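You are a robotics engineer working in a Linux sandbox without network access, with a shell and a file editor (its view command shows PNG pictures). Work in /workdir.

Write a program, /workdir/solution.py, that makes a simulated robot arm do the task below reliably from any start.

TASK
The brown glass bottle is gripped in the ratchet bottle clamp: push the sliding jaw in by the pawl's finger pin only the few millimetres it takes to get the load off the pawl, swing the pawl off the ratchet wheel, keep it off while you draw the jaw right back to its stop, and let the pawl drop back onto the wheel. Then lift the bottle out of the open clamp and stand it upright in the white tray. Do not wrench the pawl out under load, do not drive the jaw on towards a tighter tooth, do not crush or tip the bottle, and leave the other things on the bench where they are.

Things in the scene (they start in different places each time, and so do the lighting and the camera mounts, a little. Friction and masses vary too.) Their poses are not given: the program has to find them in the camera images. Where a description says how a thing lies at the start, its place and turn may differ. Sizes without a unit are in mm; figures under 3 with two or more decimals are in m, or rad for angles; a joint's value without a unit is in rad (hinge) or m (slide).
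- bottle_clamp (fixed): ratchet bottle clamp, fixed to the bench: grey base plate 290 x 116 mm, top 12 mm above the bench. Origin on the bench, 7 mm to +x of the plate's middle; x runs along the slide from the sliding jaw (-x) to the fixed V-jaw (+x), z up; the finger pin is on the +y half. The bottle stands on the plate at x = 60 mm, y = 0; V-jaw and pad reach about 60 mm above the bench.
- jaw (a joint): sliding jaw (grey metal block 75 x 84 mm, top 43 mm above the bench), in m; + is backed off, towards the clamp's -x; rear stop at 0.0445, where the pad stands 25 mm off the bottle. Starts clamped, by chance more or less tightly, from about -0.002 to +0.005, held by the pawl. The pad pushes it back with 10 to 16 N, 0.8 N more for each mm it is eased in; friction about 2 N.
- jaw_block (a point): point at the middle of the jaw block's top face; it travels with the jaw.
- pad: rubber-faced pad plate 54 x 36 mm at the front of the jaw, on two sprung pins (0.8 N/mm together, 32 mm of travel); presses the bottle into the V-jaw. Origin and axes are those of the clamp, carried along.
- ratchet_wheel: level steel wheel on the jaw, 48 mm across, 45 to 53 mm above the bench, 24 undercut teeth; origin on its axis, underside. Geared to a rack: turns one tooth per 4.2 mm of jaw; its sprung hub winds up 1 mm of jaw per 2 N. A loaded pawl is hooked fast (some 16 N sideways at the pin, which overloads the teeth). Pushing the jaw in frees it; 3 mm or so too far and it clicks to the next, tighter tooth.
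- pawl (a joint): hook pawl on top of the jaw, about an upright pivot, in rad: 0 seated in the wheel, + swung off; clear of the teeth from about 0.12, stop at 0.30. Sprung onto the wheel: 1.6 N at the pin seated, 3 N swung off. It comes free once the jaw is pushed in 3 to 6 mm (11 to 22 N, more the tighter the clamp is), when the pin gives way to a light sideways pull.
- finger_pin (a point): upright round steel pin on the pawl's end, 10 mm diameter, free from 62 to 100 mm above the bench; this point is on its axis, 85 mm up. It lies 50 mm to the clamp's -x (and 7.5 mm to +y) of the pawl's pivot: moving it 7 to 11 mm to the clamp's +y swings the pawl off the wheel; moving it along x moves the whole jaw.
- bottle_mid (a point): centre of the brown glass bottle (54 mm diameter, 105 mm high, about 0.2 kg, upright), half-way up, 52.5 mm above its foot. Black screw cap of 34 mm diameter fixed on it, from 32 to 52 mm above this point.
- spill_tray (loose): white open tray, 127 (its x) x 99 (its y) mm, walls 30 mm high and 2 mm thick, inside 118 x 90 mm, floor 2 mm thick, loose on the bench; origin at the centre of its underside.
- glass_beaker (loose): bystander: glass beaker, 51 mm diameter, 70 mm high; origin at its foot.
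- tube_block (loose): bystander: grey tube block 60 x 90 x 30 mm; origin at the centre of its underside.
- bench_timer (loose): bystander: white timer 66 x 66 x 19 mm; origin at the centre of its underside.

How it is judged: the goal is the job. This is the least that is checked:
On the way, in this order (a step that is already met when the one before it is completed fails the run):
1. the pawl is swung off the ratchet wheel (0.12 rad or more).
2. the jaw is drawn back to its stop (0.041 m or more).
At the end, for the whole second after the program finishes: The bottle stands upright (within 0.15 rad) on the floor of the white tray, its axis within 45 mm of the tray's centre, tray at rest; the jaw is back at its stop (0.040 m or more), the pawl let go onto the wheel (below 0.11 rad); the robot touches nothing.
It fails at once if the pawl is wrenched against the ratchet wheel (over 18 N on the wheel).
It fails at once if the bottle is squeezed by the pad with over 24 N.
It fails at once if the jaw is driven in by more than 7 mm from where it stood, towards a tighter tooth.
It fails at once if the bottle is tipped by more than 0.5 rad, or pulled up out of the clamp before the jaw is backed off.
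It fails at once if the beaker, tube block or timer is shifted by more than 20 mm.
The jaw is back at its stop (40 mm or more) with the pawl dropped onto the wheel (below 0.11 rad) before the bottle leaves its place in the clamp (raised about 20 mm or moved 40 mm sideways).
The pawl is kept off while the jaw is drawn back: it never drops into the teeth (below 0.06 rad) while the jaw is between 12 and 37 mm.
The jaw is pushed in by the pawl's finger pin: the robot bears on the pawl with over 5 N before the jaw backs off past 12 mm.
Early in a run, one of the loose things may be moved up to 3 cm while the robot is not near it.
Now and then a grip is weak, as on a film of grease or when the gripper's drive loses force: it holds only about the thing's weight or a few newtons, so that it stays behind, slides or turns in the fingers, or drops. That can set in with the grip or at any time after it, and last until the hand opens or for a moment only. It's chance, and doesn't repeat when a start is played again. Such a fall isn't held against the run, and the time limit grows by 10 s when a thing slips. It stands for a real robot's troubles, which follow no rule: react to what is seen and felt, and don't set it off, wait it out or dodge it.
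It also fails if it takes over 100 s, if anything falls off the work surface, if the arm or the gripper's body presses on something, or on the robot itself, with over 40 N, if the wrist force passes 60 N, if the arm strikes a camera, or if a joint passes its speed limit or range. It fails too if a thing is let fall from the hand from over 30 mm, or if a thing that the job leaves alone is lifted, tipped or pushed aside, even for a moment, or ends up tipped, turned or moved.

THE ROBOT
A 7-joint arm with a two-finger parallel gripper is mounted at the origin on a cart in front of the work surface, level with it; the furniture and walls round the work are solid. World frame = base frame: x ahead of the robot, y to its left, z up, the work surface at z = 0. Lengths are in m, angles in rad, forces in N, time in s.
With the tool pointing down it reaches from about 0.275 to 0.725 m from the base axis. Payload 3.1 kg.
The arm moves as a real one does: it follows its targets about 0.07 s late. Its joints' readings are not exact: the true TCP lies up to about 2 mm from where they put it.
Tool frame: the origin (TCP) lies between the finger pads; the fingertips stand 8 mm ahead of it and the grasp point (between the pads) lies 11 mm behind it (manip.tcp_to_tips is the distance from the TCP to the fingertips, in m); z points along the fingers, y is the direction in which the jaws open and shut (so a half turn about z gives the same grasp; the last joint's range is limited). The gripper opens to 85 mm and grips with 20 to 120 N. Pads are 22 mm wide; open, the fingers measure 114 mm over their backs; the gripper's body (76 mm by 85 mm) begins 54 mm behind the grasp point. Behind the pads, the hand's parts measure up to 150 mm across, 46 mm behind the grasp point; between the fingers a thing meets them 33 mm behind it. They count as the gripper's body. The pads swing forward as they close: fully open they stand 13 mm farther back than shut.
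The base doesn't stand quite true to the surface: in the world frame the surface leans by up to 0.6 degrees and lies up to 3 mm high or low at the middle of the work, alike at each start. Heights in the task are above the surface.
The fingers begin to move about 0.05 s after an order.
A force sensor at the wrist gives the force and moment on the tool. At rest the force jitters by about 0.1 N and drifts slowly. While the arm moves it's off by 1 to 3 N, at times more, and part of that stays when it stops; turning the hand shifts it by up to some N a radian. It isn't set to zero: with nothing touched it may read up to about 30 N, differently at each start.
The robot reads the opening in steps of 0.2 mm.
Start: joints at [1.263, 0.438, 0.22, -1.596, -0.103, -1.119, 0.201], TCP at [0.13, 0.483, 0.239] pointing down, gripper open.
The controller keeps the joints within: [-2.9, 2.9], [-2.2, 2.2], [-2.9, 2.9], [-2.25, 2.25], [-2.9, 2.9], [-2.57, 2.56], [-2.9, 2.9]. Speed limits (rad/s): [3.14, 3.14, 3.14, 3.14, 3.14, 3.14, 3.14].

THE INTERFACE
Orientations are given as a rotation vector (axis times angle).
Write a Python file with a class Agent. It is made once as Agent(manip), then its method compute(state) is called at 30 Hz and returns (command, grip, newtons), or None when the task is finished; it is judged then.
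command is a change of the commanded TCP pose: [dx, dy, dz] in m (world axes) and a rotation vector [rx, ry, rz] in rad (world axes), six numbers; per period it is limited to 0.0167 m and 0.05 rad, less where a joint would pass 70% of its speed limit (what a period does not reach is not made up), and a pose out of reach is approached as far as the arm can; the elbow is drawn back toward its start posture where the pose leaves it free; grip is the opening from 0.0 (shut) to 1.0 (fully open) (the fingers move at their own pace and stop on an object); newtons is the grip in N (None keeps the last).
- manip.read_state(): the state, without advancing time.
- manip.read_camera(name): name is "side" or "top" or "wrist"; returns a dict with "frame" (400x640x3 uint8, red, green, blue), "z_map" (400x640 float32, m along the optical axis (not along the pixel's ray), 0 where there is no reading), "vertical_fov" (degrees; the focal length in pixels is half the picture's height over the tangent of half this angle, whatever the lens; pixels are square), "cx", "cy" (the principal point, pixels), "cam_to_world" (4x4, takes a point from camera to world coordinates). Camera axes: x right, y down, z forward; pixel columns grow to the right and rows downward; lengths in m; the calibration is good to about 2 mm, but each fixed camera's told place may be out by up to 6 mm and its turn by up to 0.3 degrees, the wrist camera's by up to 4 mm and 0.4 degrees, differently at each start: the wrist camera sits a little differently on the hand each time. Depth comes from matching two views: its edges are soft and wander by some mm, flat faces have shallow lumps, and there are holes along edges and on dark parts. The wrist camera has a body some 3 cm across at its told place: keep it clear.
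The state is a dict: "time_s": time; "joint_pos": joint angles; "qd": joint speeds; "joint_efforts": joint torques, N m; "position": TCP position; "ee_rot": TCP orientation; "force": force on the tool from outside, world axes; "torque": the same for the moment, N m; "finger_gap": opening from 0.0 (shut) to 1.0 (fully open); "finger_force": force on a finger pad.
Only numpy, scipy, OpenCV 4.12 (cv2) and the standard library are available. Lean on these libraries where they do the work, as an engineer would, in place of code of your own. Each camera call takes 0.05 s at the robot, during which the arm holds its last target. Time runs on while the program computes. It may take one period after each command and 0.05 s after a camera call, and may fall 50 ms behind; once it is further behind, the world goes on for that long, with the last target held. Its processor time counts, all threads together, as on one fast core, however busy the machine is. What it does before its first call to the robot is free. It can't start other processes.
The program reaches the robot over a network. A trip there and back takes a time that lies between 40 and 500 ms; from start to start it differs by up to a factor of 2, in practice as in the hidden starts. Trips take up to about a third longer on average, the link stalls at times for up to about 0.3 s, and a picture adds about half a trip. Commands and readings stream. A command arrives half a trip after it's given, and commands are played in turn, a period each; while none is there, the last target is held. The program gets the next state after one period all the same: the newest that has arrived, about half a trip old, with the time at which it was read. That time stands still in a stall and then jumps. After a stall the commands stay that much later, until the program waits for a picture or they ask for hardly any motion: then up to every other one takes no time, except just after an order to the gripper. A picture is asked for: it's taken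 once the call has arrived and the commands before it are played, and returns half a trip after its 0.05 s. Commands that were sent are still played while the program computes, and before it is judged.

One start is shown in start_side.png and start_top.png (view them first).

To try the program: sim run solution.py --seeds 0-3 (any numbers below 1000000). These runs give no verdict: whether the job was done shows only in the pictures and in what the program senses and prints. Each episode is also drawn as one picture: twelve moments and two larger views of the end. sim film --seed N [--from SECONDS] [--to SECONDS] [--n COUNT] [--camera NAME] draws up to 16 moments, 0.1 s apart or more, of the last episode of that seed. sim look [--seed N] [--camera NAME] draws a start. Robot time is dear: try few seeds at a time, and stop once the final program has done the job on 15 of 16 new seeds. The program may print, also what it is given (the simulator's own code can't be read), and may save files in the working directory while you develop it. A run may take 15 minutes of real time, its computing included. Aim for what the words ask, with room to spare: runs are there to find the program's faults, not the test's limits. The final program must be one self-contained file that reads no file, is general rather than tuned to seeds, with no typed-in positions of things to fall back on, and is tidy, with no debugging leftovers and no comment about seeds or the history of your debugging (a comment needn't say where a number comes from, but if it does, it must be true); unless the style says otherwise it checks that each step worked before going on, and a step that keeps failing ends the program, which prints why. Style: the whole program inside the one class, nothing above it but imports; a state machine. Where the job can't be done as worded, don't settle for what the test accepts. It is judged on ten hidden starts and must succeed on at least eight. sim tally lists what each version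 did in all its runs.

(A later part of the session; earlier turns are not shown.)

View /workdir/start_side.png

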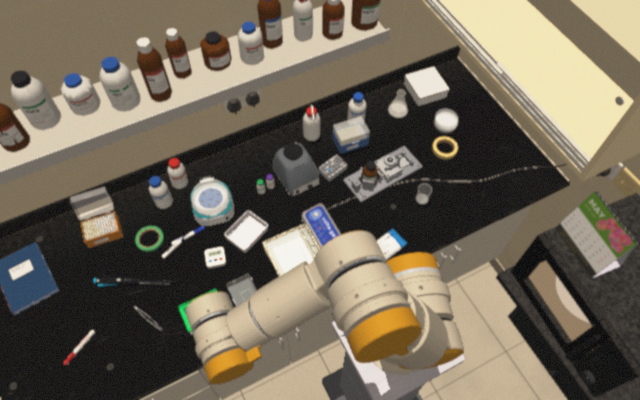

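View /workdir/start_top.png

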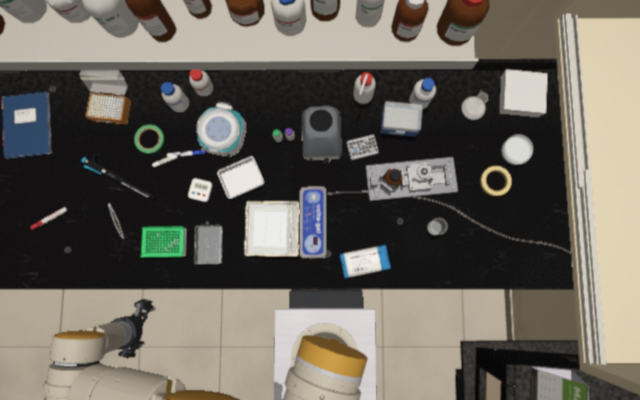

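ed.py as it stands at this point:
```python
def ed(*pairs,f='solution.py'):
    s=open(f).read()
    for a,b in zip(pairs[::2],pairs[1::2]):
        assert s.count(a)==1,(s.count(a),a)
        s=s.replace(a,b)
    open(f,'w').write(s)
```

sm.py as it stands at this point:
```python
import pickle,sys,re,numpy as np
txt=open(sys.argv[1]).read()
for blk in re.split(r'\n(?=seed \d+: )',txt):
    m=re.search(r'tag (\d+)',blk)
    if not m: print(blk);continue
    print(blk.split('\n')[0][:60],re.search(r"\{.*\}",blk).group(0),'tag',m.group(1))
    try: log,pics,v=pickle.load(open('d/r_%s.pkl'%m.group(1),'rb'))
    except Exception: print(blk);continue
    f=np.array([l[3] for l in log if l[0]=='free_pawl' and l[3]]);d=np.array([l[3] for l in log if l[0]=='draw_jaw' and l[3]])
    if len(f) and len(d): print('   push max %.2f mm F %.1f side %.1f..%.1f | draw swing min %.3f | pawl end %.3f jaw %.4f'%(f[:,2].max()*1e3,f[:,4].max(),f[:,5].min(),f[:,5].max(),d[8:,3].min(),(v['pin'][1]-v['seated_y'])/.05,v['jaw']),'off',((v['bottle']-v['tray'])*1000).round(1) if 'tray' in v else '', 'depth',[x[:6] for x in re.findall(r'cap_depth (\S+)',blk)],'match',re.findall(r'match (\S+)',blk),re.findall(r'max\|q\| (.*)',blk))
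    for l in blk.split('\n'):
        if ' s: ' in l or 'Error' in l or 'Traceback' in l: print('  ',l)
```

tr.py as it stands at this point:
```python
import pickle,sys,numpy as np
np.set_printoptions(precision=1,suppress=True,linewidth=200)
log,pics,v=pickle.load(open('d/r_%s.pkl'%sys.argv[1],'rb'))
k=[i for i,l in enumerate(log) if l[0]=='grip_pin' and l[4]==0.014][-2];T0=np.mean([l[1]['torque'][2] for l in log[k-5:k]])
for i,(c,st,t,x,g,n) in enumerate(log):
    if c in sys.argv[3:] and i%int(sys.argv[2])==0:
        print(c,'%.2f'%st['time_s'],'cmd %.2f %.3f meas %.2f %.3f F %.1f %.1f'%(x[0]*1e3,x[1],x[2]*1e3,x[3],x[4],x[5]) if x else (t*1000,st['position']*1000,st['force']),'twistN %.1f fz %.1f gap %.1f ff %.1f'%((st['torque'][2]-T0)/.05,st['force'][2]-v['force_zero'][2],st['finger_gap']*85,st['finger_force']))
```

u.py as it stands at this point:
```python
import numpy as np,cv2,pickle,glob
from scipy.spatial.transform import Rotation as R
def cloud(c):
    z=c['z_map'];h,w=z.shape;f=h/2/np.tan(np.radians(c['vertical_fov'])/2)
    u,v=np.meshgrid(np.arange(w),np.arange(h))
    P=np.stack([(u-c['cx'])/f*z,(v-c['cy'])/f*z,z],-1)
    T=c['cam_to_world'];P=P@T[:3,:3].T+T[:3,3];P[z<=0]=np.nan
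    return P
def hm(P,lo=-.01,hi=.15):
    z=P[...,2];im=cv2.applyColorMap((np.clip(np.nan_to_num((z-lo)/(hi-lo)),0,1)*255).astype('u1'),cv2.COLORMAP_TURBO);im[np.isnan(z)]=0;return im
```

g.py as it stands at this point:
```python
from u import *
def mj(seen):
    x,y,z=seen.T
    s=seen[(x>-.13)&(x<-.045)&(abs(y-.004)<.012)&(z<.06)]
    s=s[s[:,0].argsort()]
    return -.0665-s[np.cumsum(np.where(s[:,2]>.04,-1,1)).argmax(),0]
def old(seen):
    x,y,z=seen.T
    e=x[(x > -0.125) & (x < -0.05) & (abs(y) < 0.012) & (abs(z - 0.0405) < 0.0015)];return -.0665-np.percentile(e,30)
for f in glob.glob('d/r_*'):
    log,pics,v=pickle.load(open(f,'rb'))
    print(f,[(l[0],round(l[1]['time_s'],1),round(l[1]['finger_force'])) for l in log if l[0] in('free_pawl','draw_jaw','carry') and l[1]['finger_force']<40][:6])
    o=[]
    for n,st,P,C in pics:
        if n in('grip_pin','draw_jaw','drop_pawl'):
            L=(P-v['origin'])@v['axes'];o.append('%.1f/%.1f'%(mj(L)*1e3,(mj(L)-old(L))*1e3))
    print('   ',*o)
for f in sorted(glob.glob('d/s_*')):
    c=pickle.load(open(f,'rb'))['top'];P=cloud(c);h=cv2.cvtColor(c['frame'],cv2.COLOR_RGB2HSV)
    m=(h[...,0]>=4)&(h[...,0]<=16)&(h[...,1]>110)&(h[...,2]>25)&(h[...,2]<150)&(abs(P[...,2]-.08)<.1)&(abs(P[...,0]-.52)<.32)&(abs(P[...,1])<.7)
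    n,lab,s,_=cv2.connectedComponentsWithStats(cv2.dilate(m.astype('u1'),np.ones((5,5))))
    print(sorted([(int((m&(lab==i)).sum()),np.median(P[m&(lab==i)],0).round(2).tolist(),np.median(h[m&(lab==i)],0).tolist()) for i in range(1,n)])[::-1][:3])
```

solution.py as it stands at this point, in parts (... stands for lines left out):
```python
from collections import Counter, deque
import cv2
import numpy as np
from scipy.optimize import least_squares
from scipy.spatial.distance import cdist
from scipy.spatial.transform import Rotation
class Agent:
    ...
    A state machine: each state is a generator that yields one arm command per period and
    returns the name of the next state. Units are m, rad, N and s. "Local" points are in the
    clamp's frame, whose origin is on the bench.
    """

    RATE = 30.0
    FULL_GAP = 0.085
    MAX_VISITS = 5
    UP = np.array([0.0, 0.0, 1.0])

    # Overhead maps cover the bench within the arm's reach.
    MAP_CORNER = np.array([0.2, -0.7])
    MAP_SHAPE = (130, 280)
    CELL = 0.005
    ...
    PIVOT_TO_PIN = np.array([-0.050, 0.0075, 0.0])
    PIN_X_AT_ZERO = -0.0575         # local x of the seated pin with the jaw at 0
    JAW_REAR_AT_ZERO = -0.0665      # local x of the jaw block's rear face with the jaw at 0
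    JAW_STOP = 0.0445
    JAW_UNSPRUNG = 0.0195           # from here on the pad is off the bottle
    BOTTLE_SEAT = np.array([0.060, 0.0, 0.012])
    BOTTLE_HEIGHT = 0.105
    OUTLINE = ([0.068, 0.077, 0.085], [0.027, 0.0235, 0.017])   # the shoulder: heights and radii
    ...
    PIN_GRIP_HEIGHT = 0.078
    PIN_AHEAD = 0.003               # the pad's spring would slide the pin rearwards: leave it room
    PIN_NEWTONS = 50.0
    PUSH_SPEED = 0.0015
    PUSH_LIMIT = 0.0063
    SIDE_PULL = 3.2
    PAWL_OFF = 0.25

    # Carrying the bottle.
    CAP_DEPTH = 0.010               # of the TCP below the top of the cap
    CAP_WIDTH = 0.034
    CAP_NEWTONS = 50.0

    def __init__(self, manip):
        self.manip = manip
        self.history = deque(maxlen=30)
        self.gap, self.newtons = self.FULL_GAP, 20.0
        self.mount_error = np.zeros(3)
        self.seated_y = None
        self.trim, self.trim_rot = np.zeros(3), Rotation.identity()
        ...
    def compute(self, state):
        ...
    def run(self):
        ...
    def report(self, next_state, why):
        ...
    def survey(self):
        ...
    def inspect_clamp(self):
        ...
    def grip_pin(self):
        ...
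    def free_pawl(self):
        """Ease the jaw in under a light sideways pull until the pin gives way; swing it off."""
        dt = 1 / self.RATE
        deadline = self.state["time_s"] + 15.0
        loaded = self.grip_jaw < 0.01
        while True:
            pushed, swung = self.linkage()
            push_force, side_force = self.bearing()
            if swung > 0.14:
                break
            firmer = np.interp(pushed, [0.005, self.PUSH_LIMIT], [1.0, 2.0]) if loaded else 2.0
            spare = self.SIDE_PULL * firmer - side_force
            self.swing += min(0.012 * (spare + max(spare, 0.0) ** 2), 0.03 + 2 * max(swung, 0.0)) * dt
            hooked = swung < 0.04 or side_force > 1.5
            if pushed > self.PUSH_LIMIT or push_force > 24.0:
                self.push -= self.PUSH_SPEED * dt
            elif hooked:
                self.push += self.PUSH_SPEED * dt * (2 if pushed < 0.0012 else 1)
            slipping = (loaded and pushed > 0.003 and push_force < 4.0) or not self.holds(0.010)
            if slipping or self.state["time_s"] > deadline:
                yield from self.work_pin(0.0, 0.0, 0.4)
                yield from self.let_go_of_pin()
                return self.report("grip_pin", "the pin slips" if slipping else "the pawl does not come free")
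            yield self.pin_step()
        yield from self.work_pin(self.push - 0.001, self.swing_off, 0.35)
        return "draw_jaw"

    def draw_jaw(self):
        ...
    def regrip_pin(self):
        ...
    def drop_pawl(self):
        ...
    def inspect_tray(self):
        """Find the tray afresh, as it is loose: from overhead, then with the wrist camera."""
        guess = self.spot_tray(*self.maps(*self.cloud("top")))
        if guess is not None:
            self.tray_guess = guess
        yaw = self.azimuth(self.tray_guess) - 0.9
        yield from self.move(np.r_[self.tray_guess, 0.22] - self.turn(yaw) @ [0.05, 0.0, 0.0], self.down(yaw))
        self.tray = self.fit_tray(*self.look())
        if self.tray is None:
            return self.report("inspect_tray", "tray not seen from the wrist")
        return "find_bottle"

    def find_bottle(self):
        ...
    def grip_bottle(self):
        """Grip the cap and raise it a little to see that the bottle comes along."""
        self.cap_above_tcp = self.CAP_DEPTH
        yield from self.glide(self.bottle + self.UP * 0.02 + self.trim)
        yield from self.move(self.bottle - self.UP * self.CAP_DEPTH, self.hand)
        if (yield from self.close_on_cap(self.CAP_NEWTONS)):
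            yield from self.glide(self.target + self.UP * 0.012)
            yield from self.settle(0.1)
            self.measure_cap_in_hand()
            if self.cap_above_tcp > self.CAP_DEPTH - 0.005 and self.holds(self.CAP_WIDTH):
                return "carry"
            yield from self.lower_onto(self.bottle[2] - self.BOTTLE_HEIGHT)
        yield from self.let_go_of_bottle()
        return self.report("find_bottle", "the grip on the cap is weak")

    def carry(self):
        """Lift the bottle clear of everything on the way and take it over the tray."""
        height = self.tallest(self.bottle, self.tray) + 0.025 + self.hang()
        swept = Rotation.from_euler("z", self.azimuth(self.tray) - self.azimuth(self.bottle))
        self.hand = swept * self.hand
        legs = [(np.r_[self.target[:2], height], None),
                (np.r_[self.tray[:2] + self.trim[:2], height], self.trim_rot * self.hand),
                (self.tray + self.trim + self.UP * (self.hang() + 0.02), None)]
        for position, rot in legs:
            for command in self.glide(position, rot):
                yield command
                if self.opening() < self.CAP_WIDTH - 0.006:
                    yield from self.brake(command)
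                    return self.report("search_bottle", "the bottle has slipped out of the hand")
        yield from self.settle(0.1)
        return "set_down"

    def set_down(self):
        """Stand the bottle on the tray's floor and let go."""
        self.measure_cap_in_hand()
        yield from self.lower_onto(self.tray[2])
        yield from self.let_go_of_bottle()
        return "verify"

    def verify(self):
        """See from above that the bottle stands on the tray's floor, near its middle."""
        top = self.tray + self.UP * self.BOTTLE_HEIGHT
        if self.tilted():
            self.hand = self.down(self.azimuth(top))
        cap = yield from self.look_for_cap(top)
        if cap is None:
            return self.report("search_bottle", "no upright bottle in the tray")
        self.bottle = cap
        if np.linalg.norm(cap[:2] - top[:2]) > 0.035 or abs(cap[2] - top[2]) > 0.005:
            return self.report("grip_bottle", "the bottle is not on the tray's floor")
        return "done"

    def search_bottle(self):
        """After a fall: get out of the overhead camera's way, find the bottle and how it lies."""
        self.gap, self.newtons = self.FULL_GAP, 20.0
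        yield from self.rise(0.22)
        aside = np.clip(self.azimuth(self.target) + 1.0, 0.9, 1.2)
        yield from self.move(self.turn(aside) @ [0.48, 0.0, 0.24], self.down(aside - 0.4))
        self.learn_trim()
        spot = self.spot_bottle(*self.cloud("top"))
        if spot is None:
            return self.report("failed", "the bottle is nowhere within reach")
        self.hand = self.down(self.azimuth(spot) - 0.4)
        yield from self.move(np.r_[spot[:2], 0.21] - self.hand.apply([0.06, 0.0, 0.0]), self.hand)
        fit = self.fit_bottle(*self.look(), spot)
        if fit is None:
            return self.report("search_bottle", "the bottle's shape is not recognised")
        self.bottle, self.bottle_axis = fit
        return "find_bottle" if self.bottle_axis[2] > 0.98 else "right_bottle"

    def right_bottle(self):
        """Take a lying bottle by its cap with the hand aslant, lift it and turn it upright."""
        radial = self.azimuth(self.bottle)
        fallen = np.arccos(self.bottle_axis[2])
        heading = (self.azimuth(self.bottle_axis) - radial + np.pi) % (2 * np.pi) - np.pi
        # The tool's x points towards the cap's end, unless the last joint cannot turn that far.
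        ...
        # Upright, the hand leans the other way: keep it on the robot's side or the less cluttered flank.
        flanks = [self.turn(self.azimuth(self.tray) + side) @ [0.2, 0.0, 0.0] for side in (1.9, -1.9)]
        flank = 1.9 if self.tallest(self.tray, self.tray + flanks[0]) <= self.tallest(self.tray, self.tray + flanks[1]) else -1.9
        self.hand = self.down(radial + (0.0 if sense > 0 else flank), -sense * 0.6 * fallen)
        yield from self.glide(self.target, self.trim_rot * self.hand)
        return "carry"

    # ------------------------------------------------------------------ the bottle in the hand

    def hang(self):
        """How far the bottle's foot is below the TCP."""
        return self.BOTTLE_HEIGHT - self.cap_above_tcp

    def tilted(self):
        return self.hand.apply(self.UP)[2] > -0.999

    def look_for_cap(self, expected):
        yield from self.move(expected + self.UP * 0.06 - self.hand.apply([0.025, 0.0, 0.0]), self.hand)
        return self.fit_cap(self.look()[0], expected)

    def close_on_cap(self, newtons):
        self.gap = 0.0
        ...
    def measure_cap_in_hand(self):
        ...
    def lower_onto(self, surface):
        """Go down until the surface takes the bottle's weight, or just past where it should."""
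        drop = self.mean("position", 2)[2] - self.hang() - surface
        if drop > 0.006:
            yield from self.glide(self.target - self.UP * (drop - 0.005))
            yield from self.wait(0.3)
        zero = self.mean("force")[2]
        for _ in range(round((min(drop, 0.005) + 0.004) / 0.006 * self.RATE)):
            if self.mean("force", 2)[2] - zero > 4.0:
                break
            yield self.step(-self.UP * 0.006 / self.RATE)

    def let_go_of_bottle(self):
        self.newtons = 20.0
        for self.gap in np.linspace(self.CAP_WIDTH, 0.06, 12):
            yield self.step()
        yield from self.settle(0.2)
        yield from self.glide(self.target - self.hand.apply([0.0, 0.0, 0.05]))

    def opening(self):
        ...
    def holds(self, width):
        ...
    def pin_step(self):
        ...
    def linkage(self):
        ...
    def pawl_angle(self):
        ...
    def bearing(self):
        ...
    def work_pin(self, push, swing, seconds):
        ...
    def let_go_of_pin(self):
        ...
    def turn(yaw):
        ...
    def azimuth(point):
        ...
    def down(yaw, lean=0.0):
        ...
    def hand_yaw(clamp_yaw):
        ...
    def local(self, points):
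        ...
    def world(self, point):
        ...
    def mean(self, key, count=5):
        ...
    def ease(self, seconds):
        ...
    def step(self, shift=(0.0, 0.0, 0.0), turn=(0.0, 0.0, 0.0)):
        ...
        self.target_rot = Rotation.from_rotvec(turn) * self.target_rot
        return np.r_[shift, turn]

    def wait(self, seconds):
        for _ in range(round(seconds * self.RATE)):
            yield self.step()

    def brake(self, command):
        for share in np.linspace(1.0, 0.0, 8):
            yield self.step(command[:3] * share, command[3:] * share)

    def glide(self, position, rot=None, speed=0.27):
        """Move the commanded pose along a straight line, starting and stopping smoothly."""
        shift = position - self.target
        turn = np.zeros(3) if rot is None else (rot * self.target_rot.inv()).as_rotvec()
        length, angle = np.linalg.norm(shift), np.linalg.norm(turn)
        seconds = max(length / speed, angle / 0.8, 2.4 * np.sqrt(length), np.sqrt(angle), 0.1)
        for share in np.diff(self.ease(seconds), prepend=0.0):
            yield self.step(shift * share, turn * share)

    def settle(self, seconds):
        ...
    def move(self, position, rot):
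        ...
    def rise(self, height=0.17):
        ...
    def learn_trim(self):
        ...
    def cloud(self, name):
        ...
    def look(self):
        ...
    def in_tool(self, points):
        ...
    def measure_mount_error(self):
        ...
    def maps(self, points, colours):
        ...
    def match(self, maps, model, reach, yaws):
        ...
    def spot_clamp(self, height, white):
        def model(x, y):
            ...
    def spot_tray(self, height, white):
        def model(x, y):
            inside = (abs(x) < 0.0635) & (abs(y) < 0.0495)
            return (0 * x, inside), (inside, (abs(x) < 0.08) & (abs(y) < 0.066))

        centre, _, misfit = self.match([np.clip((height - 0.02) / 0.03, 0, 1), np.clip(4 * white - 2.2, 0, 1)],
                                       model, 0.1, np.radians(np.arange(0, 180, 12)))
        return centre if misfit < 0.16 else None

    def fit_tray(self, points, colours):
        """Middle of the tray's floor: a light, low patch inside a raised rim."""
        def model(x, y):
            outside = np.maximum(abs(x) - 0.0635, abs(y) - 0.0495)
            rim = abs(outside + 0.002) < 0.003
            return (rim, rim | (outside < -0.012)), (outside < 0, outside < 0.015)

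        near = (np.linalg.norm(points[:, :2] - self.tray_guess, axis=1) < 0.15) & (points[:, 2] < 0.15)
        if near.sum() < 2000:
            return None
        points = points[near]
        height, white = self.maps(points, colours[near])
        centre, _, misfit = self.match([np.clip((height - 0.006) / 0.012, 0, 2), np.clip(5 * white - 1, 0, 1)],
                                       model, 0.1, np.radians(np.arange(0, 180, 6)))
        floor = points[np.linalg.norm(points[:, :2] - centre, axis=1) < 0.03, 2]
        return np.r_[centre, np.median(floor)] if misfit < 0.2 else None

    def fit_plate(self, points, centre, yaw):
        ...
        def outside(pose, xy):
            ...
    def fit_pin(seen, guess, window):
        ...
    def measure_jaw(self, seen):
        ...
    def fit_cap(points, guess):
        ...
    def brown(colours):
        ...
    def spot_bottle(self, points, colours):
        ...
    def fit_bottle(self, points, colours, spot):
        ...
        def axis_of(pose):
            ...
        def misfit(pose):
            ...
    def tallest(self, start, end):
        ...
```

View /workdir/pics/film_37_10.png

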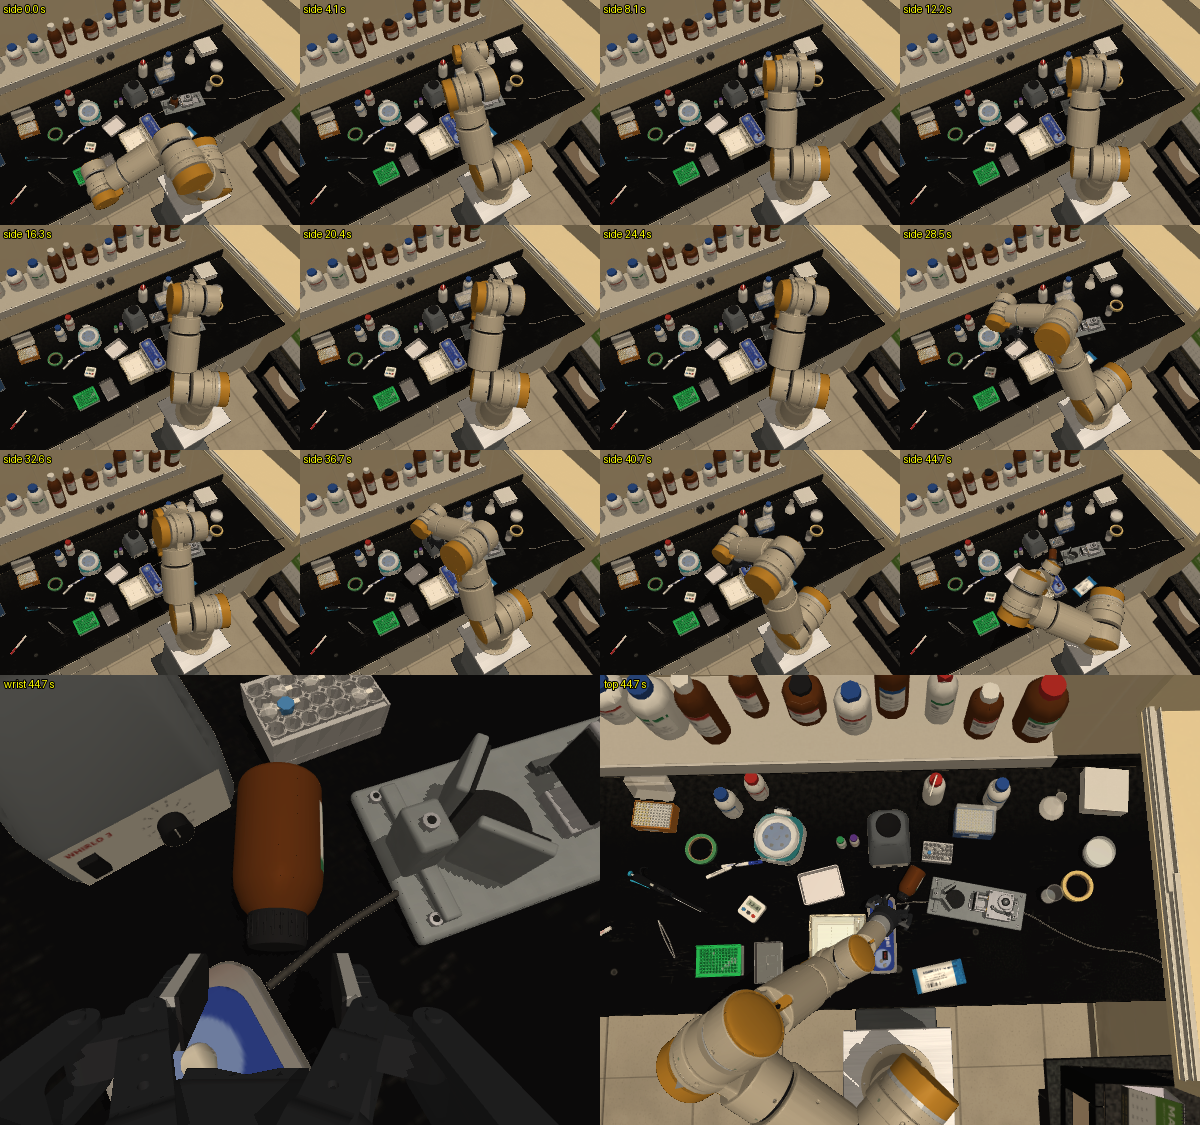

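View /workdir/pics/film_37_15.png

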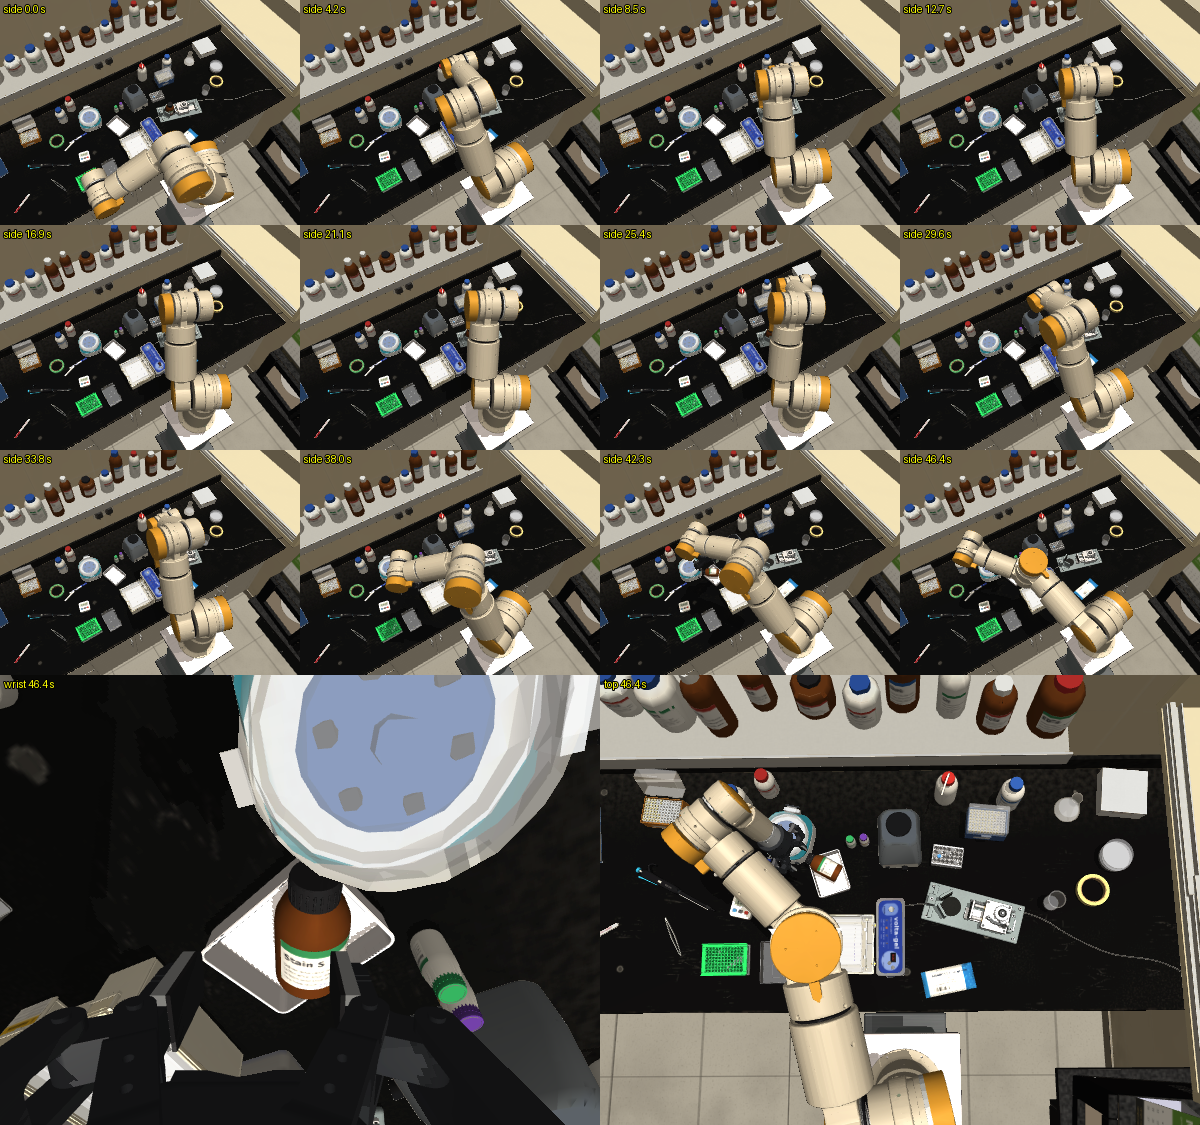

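```bash
cd /workdir; python3 - <<'E'
from ed import ed
s=open('solution.py').read()
def between(a,b): i=s.index(a); return s[i:s.index(b,i)]
ed(between('''        return "find_bottle" if self.bottle_axis''',"    # ------------------------------------------------------------------ the bottle in"),'''        if self.bottle_axis[2] < 0.98:
            return "pick_up_fallen"
        return "find_bottle" if np.linalg.norm(self.bottle[:2] - self.tray[:2]) < 0.08 else "inspect_tray"

    def pick_up_fallen(self):
        """Take a lying bottle by its cap from straight above, the camera over the cap's end."""
        radial = self.azimuth(self.bottle)
        heading = (self.azimuth(self.bottle_axis) - radial + np.pi) % (2 * np.pi) - np.pi
        self.hand = self.down(radial + np.clip(heading, -2.8, 2.8))
        self.gap, self.cap_above_tcp = 0.05, 0.008
        grip = self.bottle - self.bottle_axis * self.cap_above_tcp - self.UP * 0.004
        yield from self.glide(np.r_[grip[:2], 0.2], self.trim_rot * self.down(radial + heading / 2))
        yield from self.move(np.r_[grip[:2], 0.2], self.hand)
        self.learn_trim()
        yield from self.move(grip + self.UP * 0.045, self.hand)
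        yield from self.feel_down(0.045, 0.012)
        yield from self.settle(0.1)
        if self.mean("position", 2)[2] > grip[2] + 0.009 or not (yield from self.close_on_cap(2 * self.CAP_NEWTONS)):
            yield from self.let_go_of_bottle()
            return self.report("search_bottle", "no firm grip on the fallen bottle")
        yield from self.rise(0.22)
        yield from self.glide(self.target, self.trim_rot * self.down(radial + heading / 2))
        return "turn_upright"

    def turn_upright(self):
        """Check on the tray, then lean the hand towards the robot's side until the bottle hangs upright."""
        tray = yield from self.look_at_tray(self.tray[:2])
        if not self.holds(self.CAP_WIDTH):
            return self.report("search_bottle", "the bottle has slipped out of the hand")
        if tray is None:
            return self.report("turn_upright", "tray not seen from the wrist")
        self.tray = tray
        self.hand = self.down(self.azimuth(tray) - 0.8, -min(np.arccos(self.bottle_axis[2]), self.MAX_LEAN))
        yield from self.move(np.r_[tray[:2], 0.22], self.hand)
        self.learn_trim()
        yield from self.move(tray + self.UP * (self.hang() + 0.02), self.hand)
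        return "set_down"

''',
between('''        yaw = self.azimuth(self.tray_guess) - 0.9''','''        if self.tray is None:'''),'''        self.tray = yield from self.look_at_tray(self.tray_guess)
''',
'''    def look_for_cap(self''','''    def look_at_tray(self, guess):
        yaw = self.azimuth(guess) - 0.8
        yield from self.move(np.r_[guess, 0.22] - self.turn(yaw) @ [0.05, 0.0, 0.0], self.down(yaw))
        return self.fit_tray(*self.look(), guess)

    def look_for_cap(self''',
'def fit_tray(self, points, colours):','def fit_tray(self, points, colours, guess):',
'points[:, :2] - self.tray_guess, axis=1) < 0.15) & (points[:, 2] < 0.15)','points[:, :2] - guess, axis=1) < 0.15) & (points[:, 2] < 0.15)',
between('''        zero = self.mean("force")[2]
        for _ in range(round((min''','    def let_go_of_bottle'),'''        yield from self.feel_down(min(drop, 0.005) + 0.004, 0.006)

''',
'''    def brake(self''','''    def feel_down(self, distance, speed):
        """Go down slowly, stopping early at a touch."""
        zero = self.mean("force")[2]
        for _ in range(round(distance / speed * self.RATE)):
            if self.mean("force", 2)[2] - zero > 4.0:
                break
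            yield self.step(-self.UP * speed / self.RATE)

    def brake(self''',
'''    CAP_NEWTONS = 50.0
''','''    CAP_NEWTONS = 50.0
    MAX_LEAN = 1.42                 # keeps the wrist off the bench; the bottle settles the rest itself
''',
'''        if self.tilted():
            self.hand = self.down(self.azimuth(top))
''','''        if self.tilted():
            yield from self.rise(0.2)
            self.hand = self.down(self.azimuth(top) - 0.8)
''',', speed=0.27):','):','length / speed','length / 0.27')
E
sed -i 's/right_bottle/pick_up_fallen turn_upright/' dbg.py;  cat solution.py dbg.py x.py > dev2.py; sim run dev2.py --seeds 10,13,15 > o.txt; python3 sm.py o.txt | grep -v -E "measure_jaw|fit_pin"; grep -E "drop at|_bottle [^-]|drawn" o.txt
```

```text
seed 10: ran (69.68 s, 1.12 s of it while the program comput {'wrist_N': 15.02, 'joint_speed': 0.61} tag 2885752
   push max 5.12 mm F 14.6 side -5.2..3.9 | draw swing min 0.211 | pawl end 0.091 jaw 0.0431 off [ -6.8  14.1 105.4] depth ['0.0092', '0.008'] match ['0.158', '0.039', '0.045', '0.132', '0.131'] ['[1.64 2.12 1.24 1.9  0.7  1.23 2.67]']
       35.7 s: the bottle has slipped out of the hand -> search_bottle
       68.2 s: done
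seed 13: ran (76.99 s, 1.61 s of it while the program comput {'wrist_N': 14.69, 'joint_speed': 0.54} tag 2184557
   push max 4.37 mm F 12.1 side -2.8..4.0 | draw swing min 0.217 | pawl end 0.081 jaw 0.0433 off [  1.    6.9 104.6] depth ['0.0089', '0.0104', '0.008'] match ['0.21', '0.048', '0.048', '0.142', '0.041', '0.139', '0.135'] ['[1.33 1.42 0.84 1.96 0.79 1.23 2.16]']
       33.1 s: the bottle has slipped out of the hand -> search_bottle
       48.9 s: the bottle has slipped out of the hand -> search_bottle
       75.4 s: done
seed 15: stopped at 100.01 s: out of time (100.01 s, 1.29 s  {'wrist_N': 16.89, 'joint_speed': 0.37} tag 1924527
   push max 4.95 mm F 15.2 side -3.2..3.7 | draw swing min 0.228 | pawl end 0.092 jaw 0.0439 off [45.1 64.1 45.6] depth ['0.0098'] match ['0.194', '0.054', '0.064', '0.134'] []
   seed 15: stopped at 100.01 s: out of time (100.01 s, 1.29 s of it while the program computed)
       36.4 s: the bottle has slipped out of the hand -> search_bottle
       50.0 s: no firm grip on the fallen bottle -> search_bottle
       63.4 s: no firm grip on the fallen bottle -> search_bottle
       76.6 s: no firm grip on the fallen bottle -> search_bottle
       90.0 s: no firm grip on the fallen bottle -> search_bottle
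    drop at 30
        spot_bottle [ 0.5865 -0.0468  0.0483] 
        fit_bottle (array([ 0.5391, -0.0204,  0.0284]), array([-0.8921,  0.4518, -0.0029])) 
    drop at 38
        spot_bottle [ 0.5091 -0.1268  0.0923] 
        fit_bottle (array([ 0.5142, -0.1345,  0.1223]), array([-0.0451,  0.0397,  0.9982])) 
        spot_bottle [ 0.507  -0.1419  0.0789] 
        fit_bottle (array([ 0.5456, -0.1048,  0.1047]), array([0.5106, 0.538 , 0.6707])) 
    drop at 54
        spot_bottle [0.6423 0.2596 0.0575] 
        fit_bottle (array([0.657 , 0.2885, 0.0476]), array([0.3824, 0.9017, 0.2019])) 
        spot_bottle [0.6419 0.2601 0.0566] 
        fit_bottle (array([0.6564, 0.2885, 0.0478]), array([0.3777, 0.9031, 0.204 ])) 
        spot_bottle [0.6427 0.2598 0.0605] 
        fit_bottle (array([0.6565, 0.2889, 0.0476]), array([0.3725, 0.906 , 0.2013])) 
        spot_bottle [0.6426 0.2594 0.0585] 
        fit_bottle (array([0.6567, 0.2883, 0.0478]), array([0.3811, 0.9014, 0.2056])) 
        spot_bottle [0.6422 0.26   0.0585] 
        fit_bottle (array([0.6564, 0.2887, 0.0473]), array([0.3752, 0.9057, 0.1973])) 
seed 10 drawn, picture: /workdir/pics/film_40_10.png
seed 13 drawn, picture: /workdir/pics/film_40_13.png
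seed 15 drawn, picture: /workdir/pics/film_40_15.png
```

View /workdir/pics/film_40_10.png

```bash
cd /workdir; python3 tr.py 2184557 3 carry | cut -c1-170|head -40; sim film --seed 15 --from 45 --to 49 --n 6 --camera wrist; python3 -c "
from u import *
log,p,v=pickle.load(open('d/r_2885752.pkl','rb'))
for l in log[::15]:
    if l[0] in('turn_upright','set_down','verify') and l[1]['time_s']>55: print(l[0],round(l[1]['time_s'],1),l[1]['joint_pos'].round(2),l[1]['position'].round(3),l[1]['force'].round(1))
"
```

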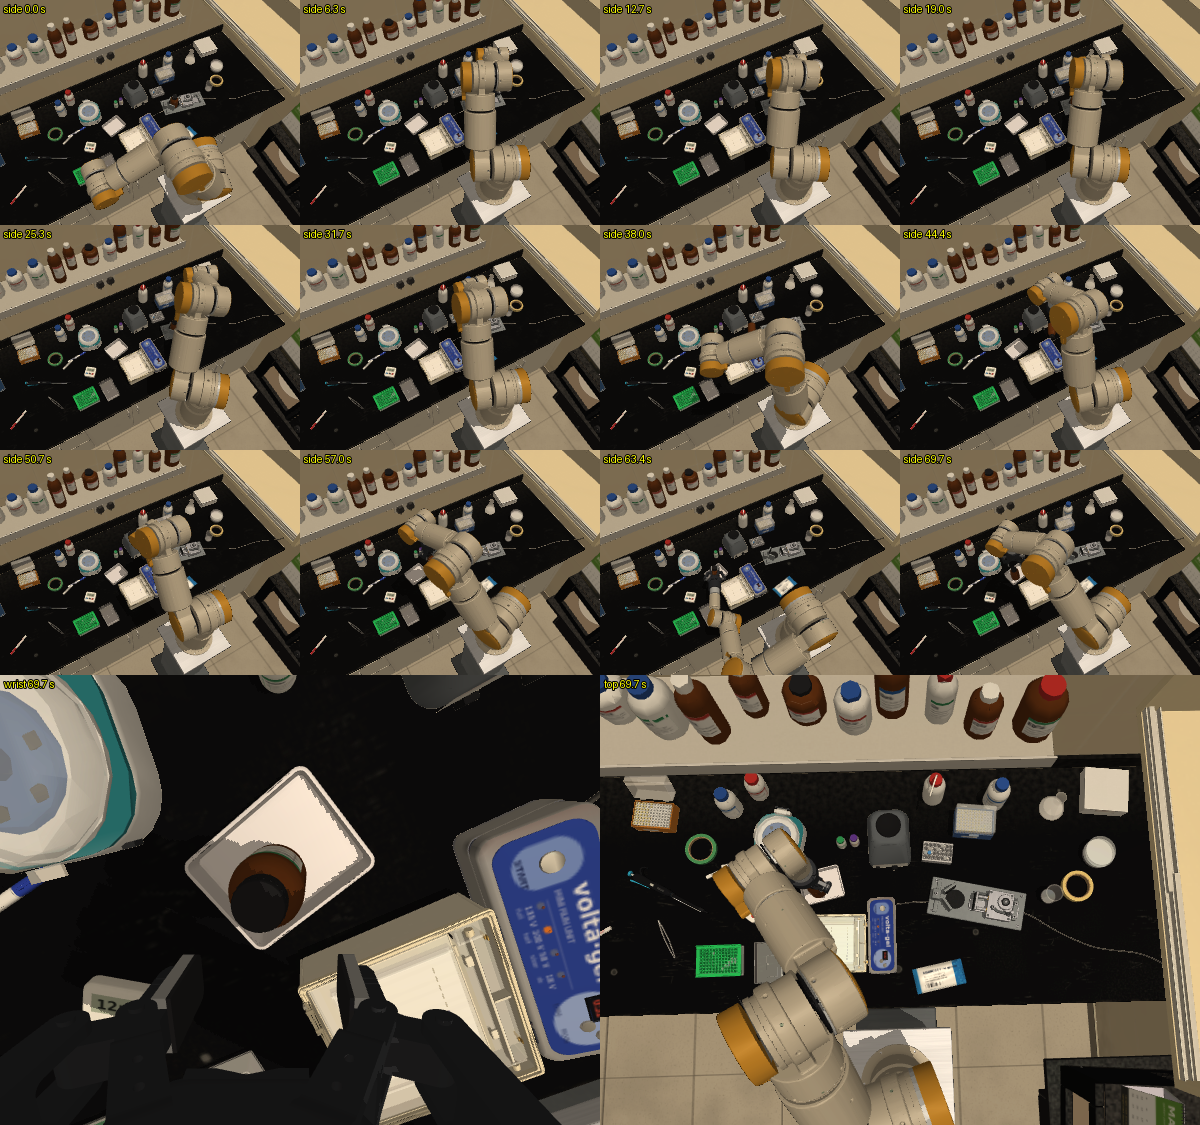

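```text
carry 32.52 (array([ 516.6, -135.2,  121.3]), array([ 517.9, -134.3,  124.2]), array([-0.8, 19.6,  3.5])) twistN -0.1 fz -2.0 gap 32.7 ff 41.1
carry 32.63 (array([ 516.6, -135.2,  130.2]), array([ 518.2, -134.5,  124.5]), array([-1.7, 18.9,  5.9])) twistN -0.1 fz 0.4 gap 33.5 ff 5.8
carry 32.73 (array([ 516.6, -135.2,  144.6]), array([ 517.4, -134.3,  124.8]), array([-0.5, 19.6,  4.9])) twistN 0.3 fz -0.7 gap 33.2 ff 7.6
carry 32.83 (array([ 516.6, -135.2,  161. ]), array([ 515.3, -134.2,  130.8]), array([-0.7, 19.7,  4.3])) twistN 0.1 fz -1.3 gap 25.3 ff 0.0
carry 32.93 (array([ 516.6, -135.2,  172.8]), array([ 516.8, -135.5,  148.8]), array([-0.5, 19. ,  6.1])) twistN 0.2 fz 0.5 gap 7.9 ff 0.0
carry 33.02 (array([ 516.6, -135.2,  177.5]), array([ 517.5, -135.7,  164.9]), array([-0.6, 19.6,  6.3])) twistN 0.1 fz 0.8 gap 0.0 ff 0.0
carry 47.63 (array([ 514.1, -136.5,  119.8]), array([ 515.7, -136. ,  122.9]), array([-0.9, 19.7,  3.3])) twistN -11.4 fz -2.3 gap 32.5 ff 50.4
carry 47.73 (array([ 514.1, -136.5,  128.7]), array([ 515.6, -136.2,  123. ]), array([-0.8, 19.5,  3.6])) twistN -11.1 fz -1.9 gap 32.5 ff 50.4
carry 47.83 (array([ 514.1, -136.5,  143.1]), array([ 514.4, -135.9,  123.3]), array([-0.9, 19.3,  3.2])) twistN -11.1 fz -2.4 gap 32.5 ff 50.4
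carry 47.93 (array([ 514.1, -136.5,  159.4]), array([ 512.6, -135.2,  130.1]), array([-0.8, 20.3,  1.1])) twistN -11.1 fz -4.4 gap 32.5 ff 50.4
carry 48.03 (array([ 514.1, -136.5,  173.8]), array([ 514. , -135.6,  146.8]), array([-0.3, 19.4,  3.4])) twistN -11.2 fz -2.1 gap 32.5 ff 50.4
carry 48.12 (array([ 514.1, -136.5,  182.7]), array([ 514.7, -135.8,  163. ]), array([-0.3, 19.7,  3.8])) twistN -11.0 fz -1.8 gap 32.5 ff 50.4
carry 48.23 (array([ 514.2, -136.1,  184.5]), array([ 515.3, -136. ,  178.1]), array([-0.3, 19.8,  3.8])) twistN -11.3 fz -1.8 gap 32.5 ff 50.4
carry 48.33 (array([ 515.6, -129.3,  184.5]), array([ 515.9, -136.1,  187.9]), array([-0.6, 19.7,  4.8])) twistN -11.2 fz -0.7 gap 32.5 ff 50.4
carry 48.43 (array([ 518.7, -114.9,  184.5]), array([ 515.8, -135.6,  188.8]), array([-1.2, 19.4,  5.5])) twistN -11.2 fz -0.1 gap 39.4 ff 0.0
carry 48.53 (array([523.4, -93.4, 184.5]), array([ 517.2, -131.9,  188.8]), array([-1.1, 17.6,  5.5])) twistN -11.1 fz -0.1 gap 40.1 ff 0.0
carry 48.63 (array([529.1, -66.7, 184.5]), array([ 520.4, -114.9,  188.3]), array([-0.7, 18.9,  5.1])) twistN -11.4 fz -0.5 gap 25.5 ff 0.0
carry 48.73 (array([533.4, -47.1, 184.5]), array([525.4, -90.7, 188.3]), array([-0.5, 19.4,  5.4])) twistN -11.4 fz -0.2 gap 10.7 ff 0.0
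carry 48.83 (array([535. , -39.3, 184.5]), array([531.6, -62.5, 188.4]), array([-1.3, 21.4,  5.4])) twistN -11.9 fz -0.2 gap 0.0 ff 0.0
picture: /workdir/pics/part_1_15.png
turn_upright 55.9 [ 0.01  0.59  0.07 -1.39 -0.04 -1.15 -1.18] [ 0.547 -0.02   0.224] [ 2.8 13.5  6.8]
turn_upright 56.4 [ 0.13  0.6   0.05 -1.39 -0.03 -1.14 -0.74] [0.543 0.033 0.223] [ 2.5 14.3  5.8]
turn_upright 56.9 [ 0.33  0.64 -0.01 -1.33  0.   -1.15 -0.02] [0.543 0.122 0.222] [ 3.1 14.8  6.3]
turn_upright 57.4 [ 0.48  0.7  -0.04 -1.23  0.01 -1.2   0.65] [0.54  0.204 0.22 ] [ 3.9 15.1  6.9]
turn_upright 58.1 [ 0.52  0.72 -0.   -1.19 -0.01 -1.23  0.97] [0.537 0.243 0.218] [ 3.6 14.7  6.3]
turn_upright 59.0 [ 0.52  0.69  0.02 -1.24 -0.06 -1.18  1.01] [0.539 0.237 0.22 ] [ 2.8 15.9  6.5]
turn_upright 59.5 [ 0.91  0.69 -0.3  -1.57 -0.37 -0.72  1.41] [0.555 0.233 0.226] [ 4.  15.1  6.7]
turn_upright 60.0 [ 1.45  1.41 -0.99 -1.76 -0.51 -0.18  2.12] [0.571 0.229 0.218] [ 3.1 15.5  6.6]
turn_upright 60.7 [ 1.51  1.95 -1.23 -1.71 -0.33 -0.16  2.36] [0.584 0.219 0.217] [ 3.5 14.9  7.6]
turn_upright 61.2 [ 1.51  1.98 -1.23 -1.71 -0.31 -0.17  2.38] [0.583 0.217 0.211] [ 3.6 14.7  9.8]
turn_upright 61.9 [ 1.52  2.11 -1.16 -1.61 -0.31 -0.22  2.5 ] [0.582 0.216 0.119] [ 4.  14.7  6.7]
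set_down 62.4 [ 1.52  2.11 -1.15 -1.61 -0.34 -0.23  2.54] [0.581 0.215 0.114] [ 3.5 14.7  8.4]
set_down 62.9 [ 1.52  2.12 -1.14 -1.6  -0.38 -0.24  2.58] [0.582 0.217 0.102] [ 4.1 15.   6.9]
set_down 63.4 [ 1.52  2.11 -1.13 -1.61 -0.41 -0.24  2.61] [0.581 0.217 0.1  ] [ 3.6 14.8  6.9]
set_down 63.9 [ 1.52  2.11 -1.13 -1.61 -0.44 -0.24  2.64] [0.581 0.217 0.099] [ 3.2 15.4 12. ]
set_down 64.6 [ 1.52  2.11 -1.12 -1.61 -0.46 -0.24  2.66] [0.582 0.216 0.097] [ 3.4 14.8  9.1]
set_down 65.1 [ 1.57  2.07 -1.08 -1.63 -0.48 -0.29  2.66] [0.563 0.222 0.1  ] [ 3.9 14.   8.8]
verify 65.6 [ 1.64  1.99 -1.03 -1.67 -0.51 -0.34  2.65] [0.536 0.235 0.117] [ 4.2 14.5  6.3]
verify 66.1 [ 1.64  1.85 -1.1  -1.78 -0.58 -0.28  2.59] [0.536 0.238 0.204] [ 3.7 14.9  9.5]
verify 66.6 [ 1.58  1.64 -1.05 -1.82 -0.63 -0.2   2.46] [0.54  0.236 0.2  ] [ 4.  14.5  8.9]
verify 67.1 [ 1.14  0.87 -0.51 -1.77 -0.67 -0.45  1.86] [0.546 0.227 0.186] [ 3.5 15.   8.6]
verify 67.6 [ 0.45  0.67  0.15 -1.46 -0.28 -0.96  1.17] [0.557 0.219 0.175] [ 4.1 15.2 10. ]
```

View /workdir/pics/part_1_15.png

```bash
cd /workdir; python3 tr.py 1924527 8 pick_up_fallen | cut -c1-170|head -30
```

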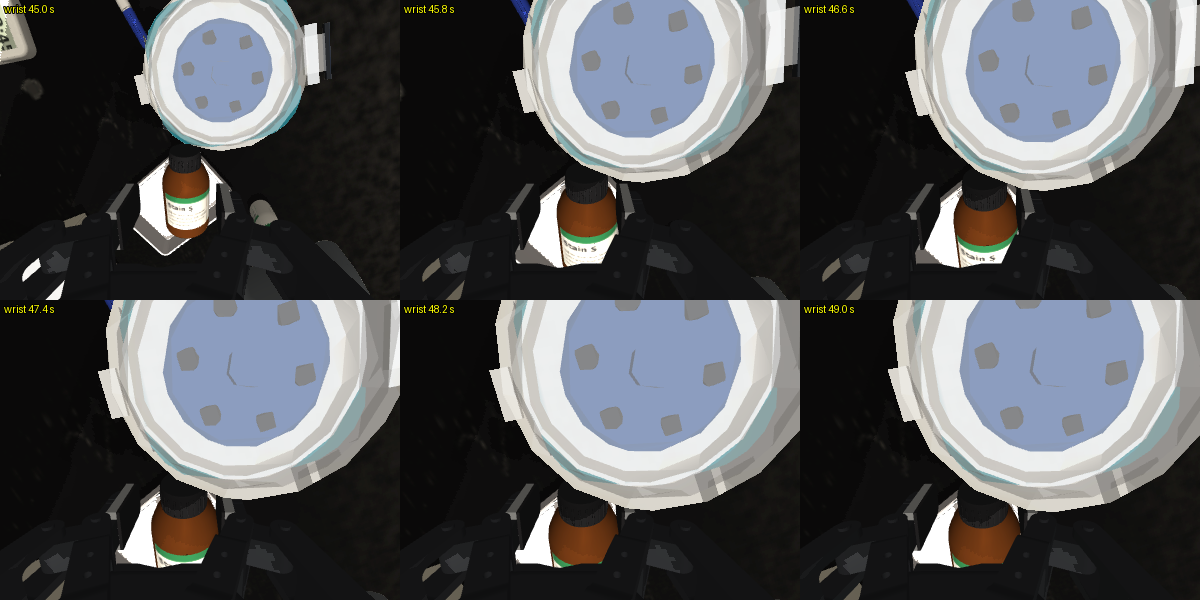

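```bash
cd /workdir; python3 - <<'E'
from ed import ed
ed('MAX_VISITS = 5','MAX_VISITS = 4',
'''                yield from self.work_pin(0.0, 0.0, 0.4)
''','',
'''self.UP * (self.hang() + 0.02), None)''','''self.UP * (self.hang() + 0.016), None)''',
'''        self.measure_cap_in_hand()
        yield from self.lower_onto(self.tray[2])
''','''        self.measure_cap_in_hand()
        yield self.step()
        if self.opening() > self.CAP_WIDTH - 0.006:
            yield from self.lower_onto(self.tray[2])
''','CAP_DEPTH = 0.010 ','CAP_DEPTH = 0.0115')
E
cat > g.py <<'E'
from u import *
from solution import Agent
a=Agent(None);m=a.match
def mm(*x):
    r=m(*x);print(round(float(r[2]),3),end=' ');return r
a.match=mm
for f in glob.glob('d/r_*'):
    log,pics,v=pickle.load(open(f,'rb'))
    for n,st,P,C in pics:
        if n=='inspect_tray':
            for d in([0,0],[.03,.03],[-.2,0],[0,.2],[0,-.2]): a.fit_tray(P.astype(float),C,v['tray_guess']+d)
            print()
E
python3 g.py
cat > x.py <<'E'

_B=Agent
class Agent(_B):
    """test only: slackens the grip on the pin until the hand next opens"""
    n=0;weak=None
    def compute(s,st):
        r=super().compute(st)
        if r is None: return r
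        state,at=CASES[s.tag]
        if s.cur==state: s.n+=1
        if s.n==at and s.weak is None: s.weak=True; print('   0 s: WEAK from',state,st['time_s'])
        if s.weak and s.gap>.012: s.weak=False
        if s.weak: return r[0],.0099/.085,20
        return r
CASES={'1257610':('free_pawl',60),'333747':('draw_jaw',2),'4033698':('draw_jaw',34)}
E
cat solution.py dbg.py x.py > dev2.py; sim run dev2.py --seeds 1-3 > o.txt; python3 sm.py o.txt; grep -E "^seed|measure_jaw|\] (regr|draw|drop|free|grip_pin)" o.txt
```

```text
0.138 0.138 0.759 0.748 0.758 
0.142 0.142 0.75 0.718 0.756 
0.139 0.139 0.746 0.719 0.756 
0.132 0.132 0.678 0.754 0.752 
seed 1: ran (50.38 s, 0.86 s of it while the program compute {'wrist_N': 18.0, 'joint_speed': 0.25} tag 1257610
   push max 5.58 mm F 14.6 side -6.0..6.7 | draw swing min 0.219 | pawl end 0.085 jaw 0.0446 off [  2.3   0.3 103.6] depth ['0.0104', '0.0110'] match ['0.16', '0.047', '0.045', '0.158'] ['[1.26 0.88 0.56 1.78 0.37 1.25 1.2 ]']
          0 s: WEAK from free_pawl 11.7417
       12.8 s: the pin slips -> grip_pin
       48.9 s: done
seed 2: ran (47.09 s, 1.01 s of it while the program compute {'wrist_N': 22.36, 'joint_speed': 0.26} tag 333747
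   push max 4.46 mm F 13.1 side -5.3..4.2 | draw swing min 0.175 | pawl end 0.092 jaw 0.0436 off [ -3.   -1.4 104.1] depth ['0.0099', '0.0102'] match ['0.257', '0.078', '0.074', '0.123'] ['[1.26 0.88 0.64 1.79 0.37 1.26 1.67]']
          0 s: WEAK from draw_jaw 16.975
       18.0 s: the pin has slipped by 3 mm -> regrip_pin
       45.5 s: done
seed 3: ran (46.86 s, 0.93 s of it while the program compute {'wrist_N': 26.2, 'joint_speed': 0.26} tag 4033698
   push max 4.28 mm F 12.1 side -3.3..3.6 | draw swing min 0.215 | pawl end 0.086 jaw 0.0446 off [ -0.2  -2.8 103.9] depth ['0.0098', '0.0104'] match ['0.26', '0.045', '0.053', '0.143'] ['[1.26 0.98 0.56 1.78 0.39 1.35 1.42]']
          0 s: WEAK from draw_jaw 17.0083
       17.9 s: the pin has slipped by 3 mm -> regrip_pin
       20.1 s: the pin has slipped by 3 mm -> regrip_pin
       45.3 s: done
seed 1: ran (50.38 s, 0.86 s of it while the program computed)
    [5.0] grip_pin
        measure_jaw 0.0009491413030680018 
    [9.8] free_pawl
    [12.8] grip_pin
        measure_jaw 0.0012902919354248893 
    [17.1] free_pawl
    [24.1] draw_jaw
        measure_jaw 0.020223647287271898 hand 0.0207 swing 0.232 F [-1.5  4.1]
        measure_jaw 0.02698470294032576 hand 0.0275 swing 0.233 F [-1.8  4.1]
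        measure_jaw 0.03388747297540859 hand 0.0344 swing 0.233 F [-1.5  3.9]
        measure_jaw 0.04121501167688635 hand 0.0416 swing 0.235 F [-1.7  3.7]
        measure_jaw 0.04377784029270754 hand 0.0441 swing 0.234 F [-2.   4.3]
        measure_jaw 0.04449283462281742 hand 0.0451 swing 0.222 F [-8.4  6.4]
    [29.1] drop_pawl
        measure_jaw 0.04459663920370756 
seed 2: ran (47.09 s, 1.01 s of it while the program computed)
    [5.3] grip_pin
        measure_jaw 0.0002712278758662673 
    [10.3] free_pawl
    [16.9] draw_jaw
        measure_jaw 0.016432950689263884 hand 0.0193 swing 0.232 F [-1.3  2.2]
    [18.0] regrip_pin
    [19.6] draw_jaw
        measure_jaw 0.01655606362364849 hand 0.0166 swing 0.232 F [-2.3  2.7]
        measure_jaw 0.02690471847512868 hand 0.0274 swing 0.242 F [-1.3  2.4]
        measure_jaw 0.03241069109918707 hand 0.0334 swing 0.231 F [-0.8  2.7]
        measure_jaw 0.03983205596055521 hand 0.0408 swing 0.236 F [-1.2  2.4]
        measure_jaw 0.042397075595362196 hand 0.0433 swing 0.236 F [-1.9  2.6]
        measure_jaw 0.043567295739214335 hand 0.0446 swing 0.227 F [-6.7  4.4]
    [24.6] drop_pawl
        measure_jaw 0.04358709974321047 
seed 3: ran (46.86 s, 0.93 s of it while the program computed)
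    [5.2] grip_pin
        measure_jaw 0.004051612375897906 
    [10.1] free_pawl
    [15.3] draw_jaw
        measure_jaw 0.019991149551079 hand 0.0197 swing 0.230 F [-0.5  2.6]
        measure_jaw 0.02611254740089465 hand 0.0262 swing 0.231 F [-1.7  2.9]
        measure_jaw 0.03064304565175209 hand 0.0335 swing 0.249 F [-1.2  3. ]
    [17.9] regrip_pin
    [19.5] draw_jaw
        measure_jaw 0.03126360575435479 hand 0.0341 swing 0.237 F [-1.7  2.8]
    [20.1] regrip_pin
    [21.7] draw_jaw
        measure_jaw 0.033141466335952455 hand 0.0342 swing 0.241 F [-1.4  3.2]
        measure_jaw 0.04157487121433129 hand 0.0425 swing 0.243 F [-0.9  3.1]
        measure_jaw 0.04198321657355468 hand 0.0430 swing 0.234 F [-2.2  3.3]
        measure_jaw 0.04468115851252942 hand 0.0463 swing 0.232 F [-6.   4.5]
        measure_jaw 0.04477955104750525 hand 0.0465 swing 0.215 F [-12.2   6.5]
    [25.7] drop_pawl
        measure_jaw 0.0445833980858643 
seed 1 drawn, picture: /workdir/pics/film_43_1.png
seed 2 drawn, picture: /workdir/pics/film_43_2.png
seed 3 drawn, picture: /workdir/pics/film_43_3.png
```

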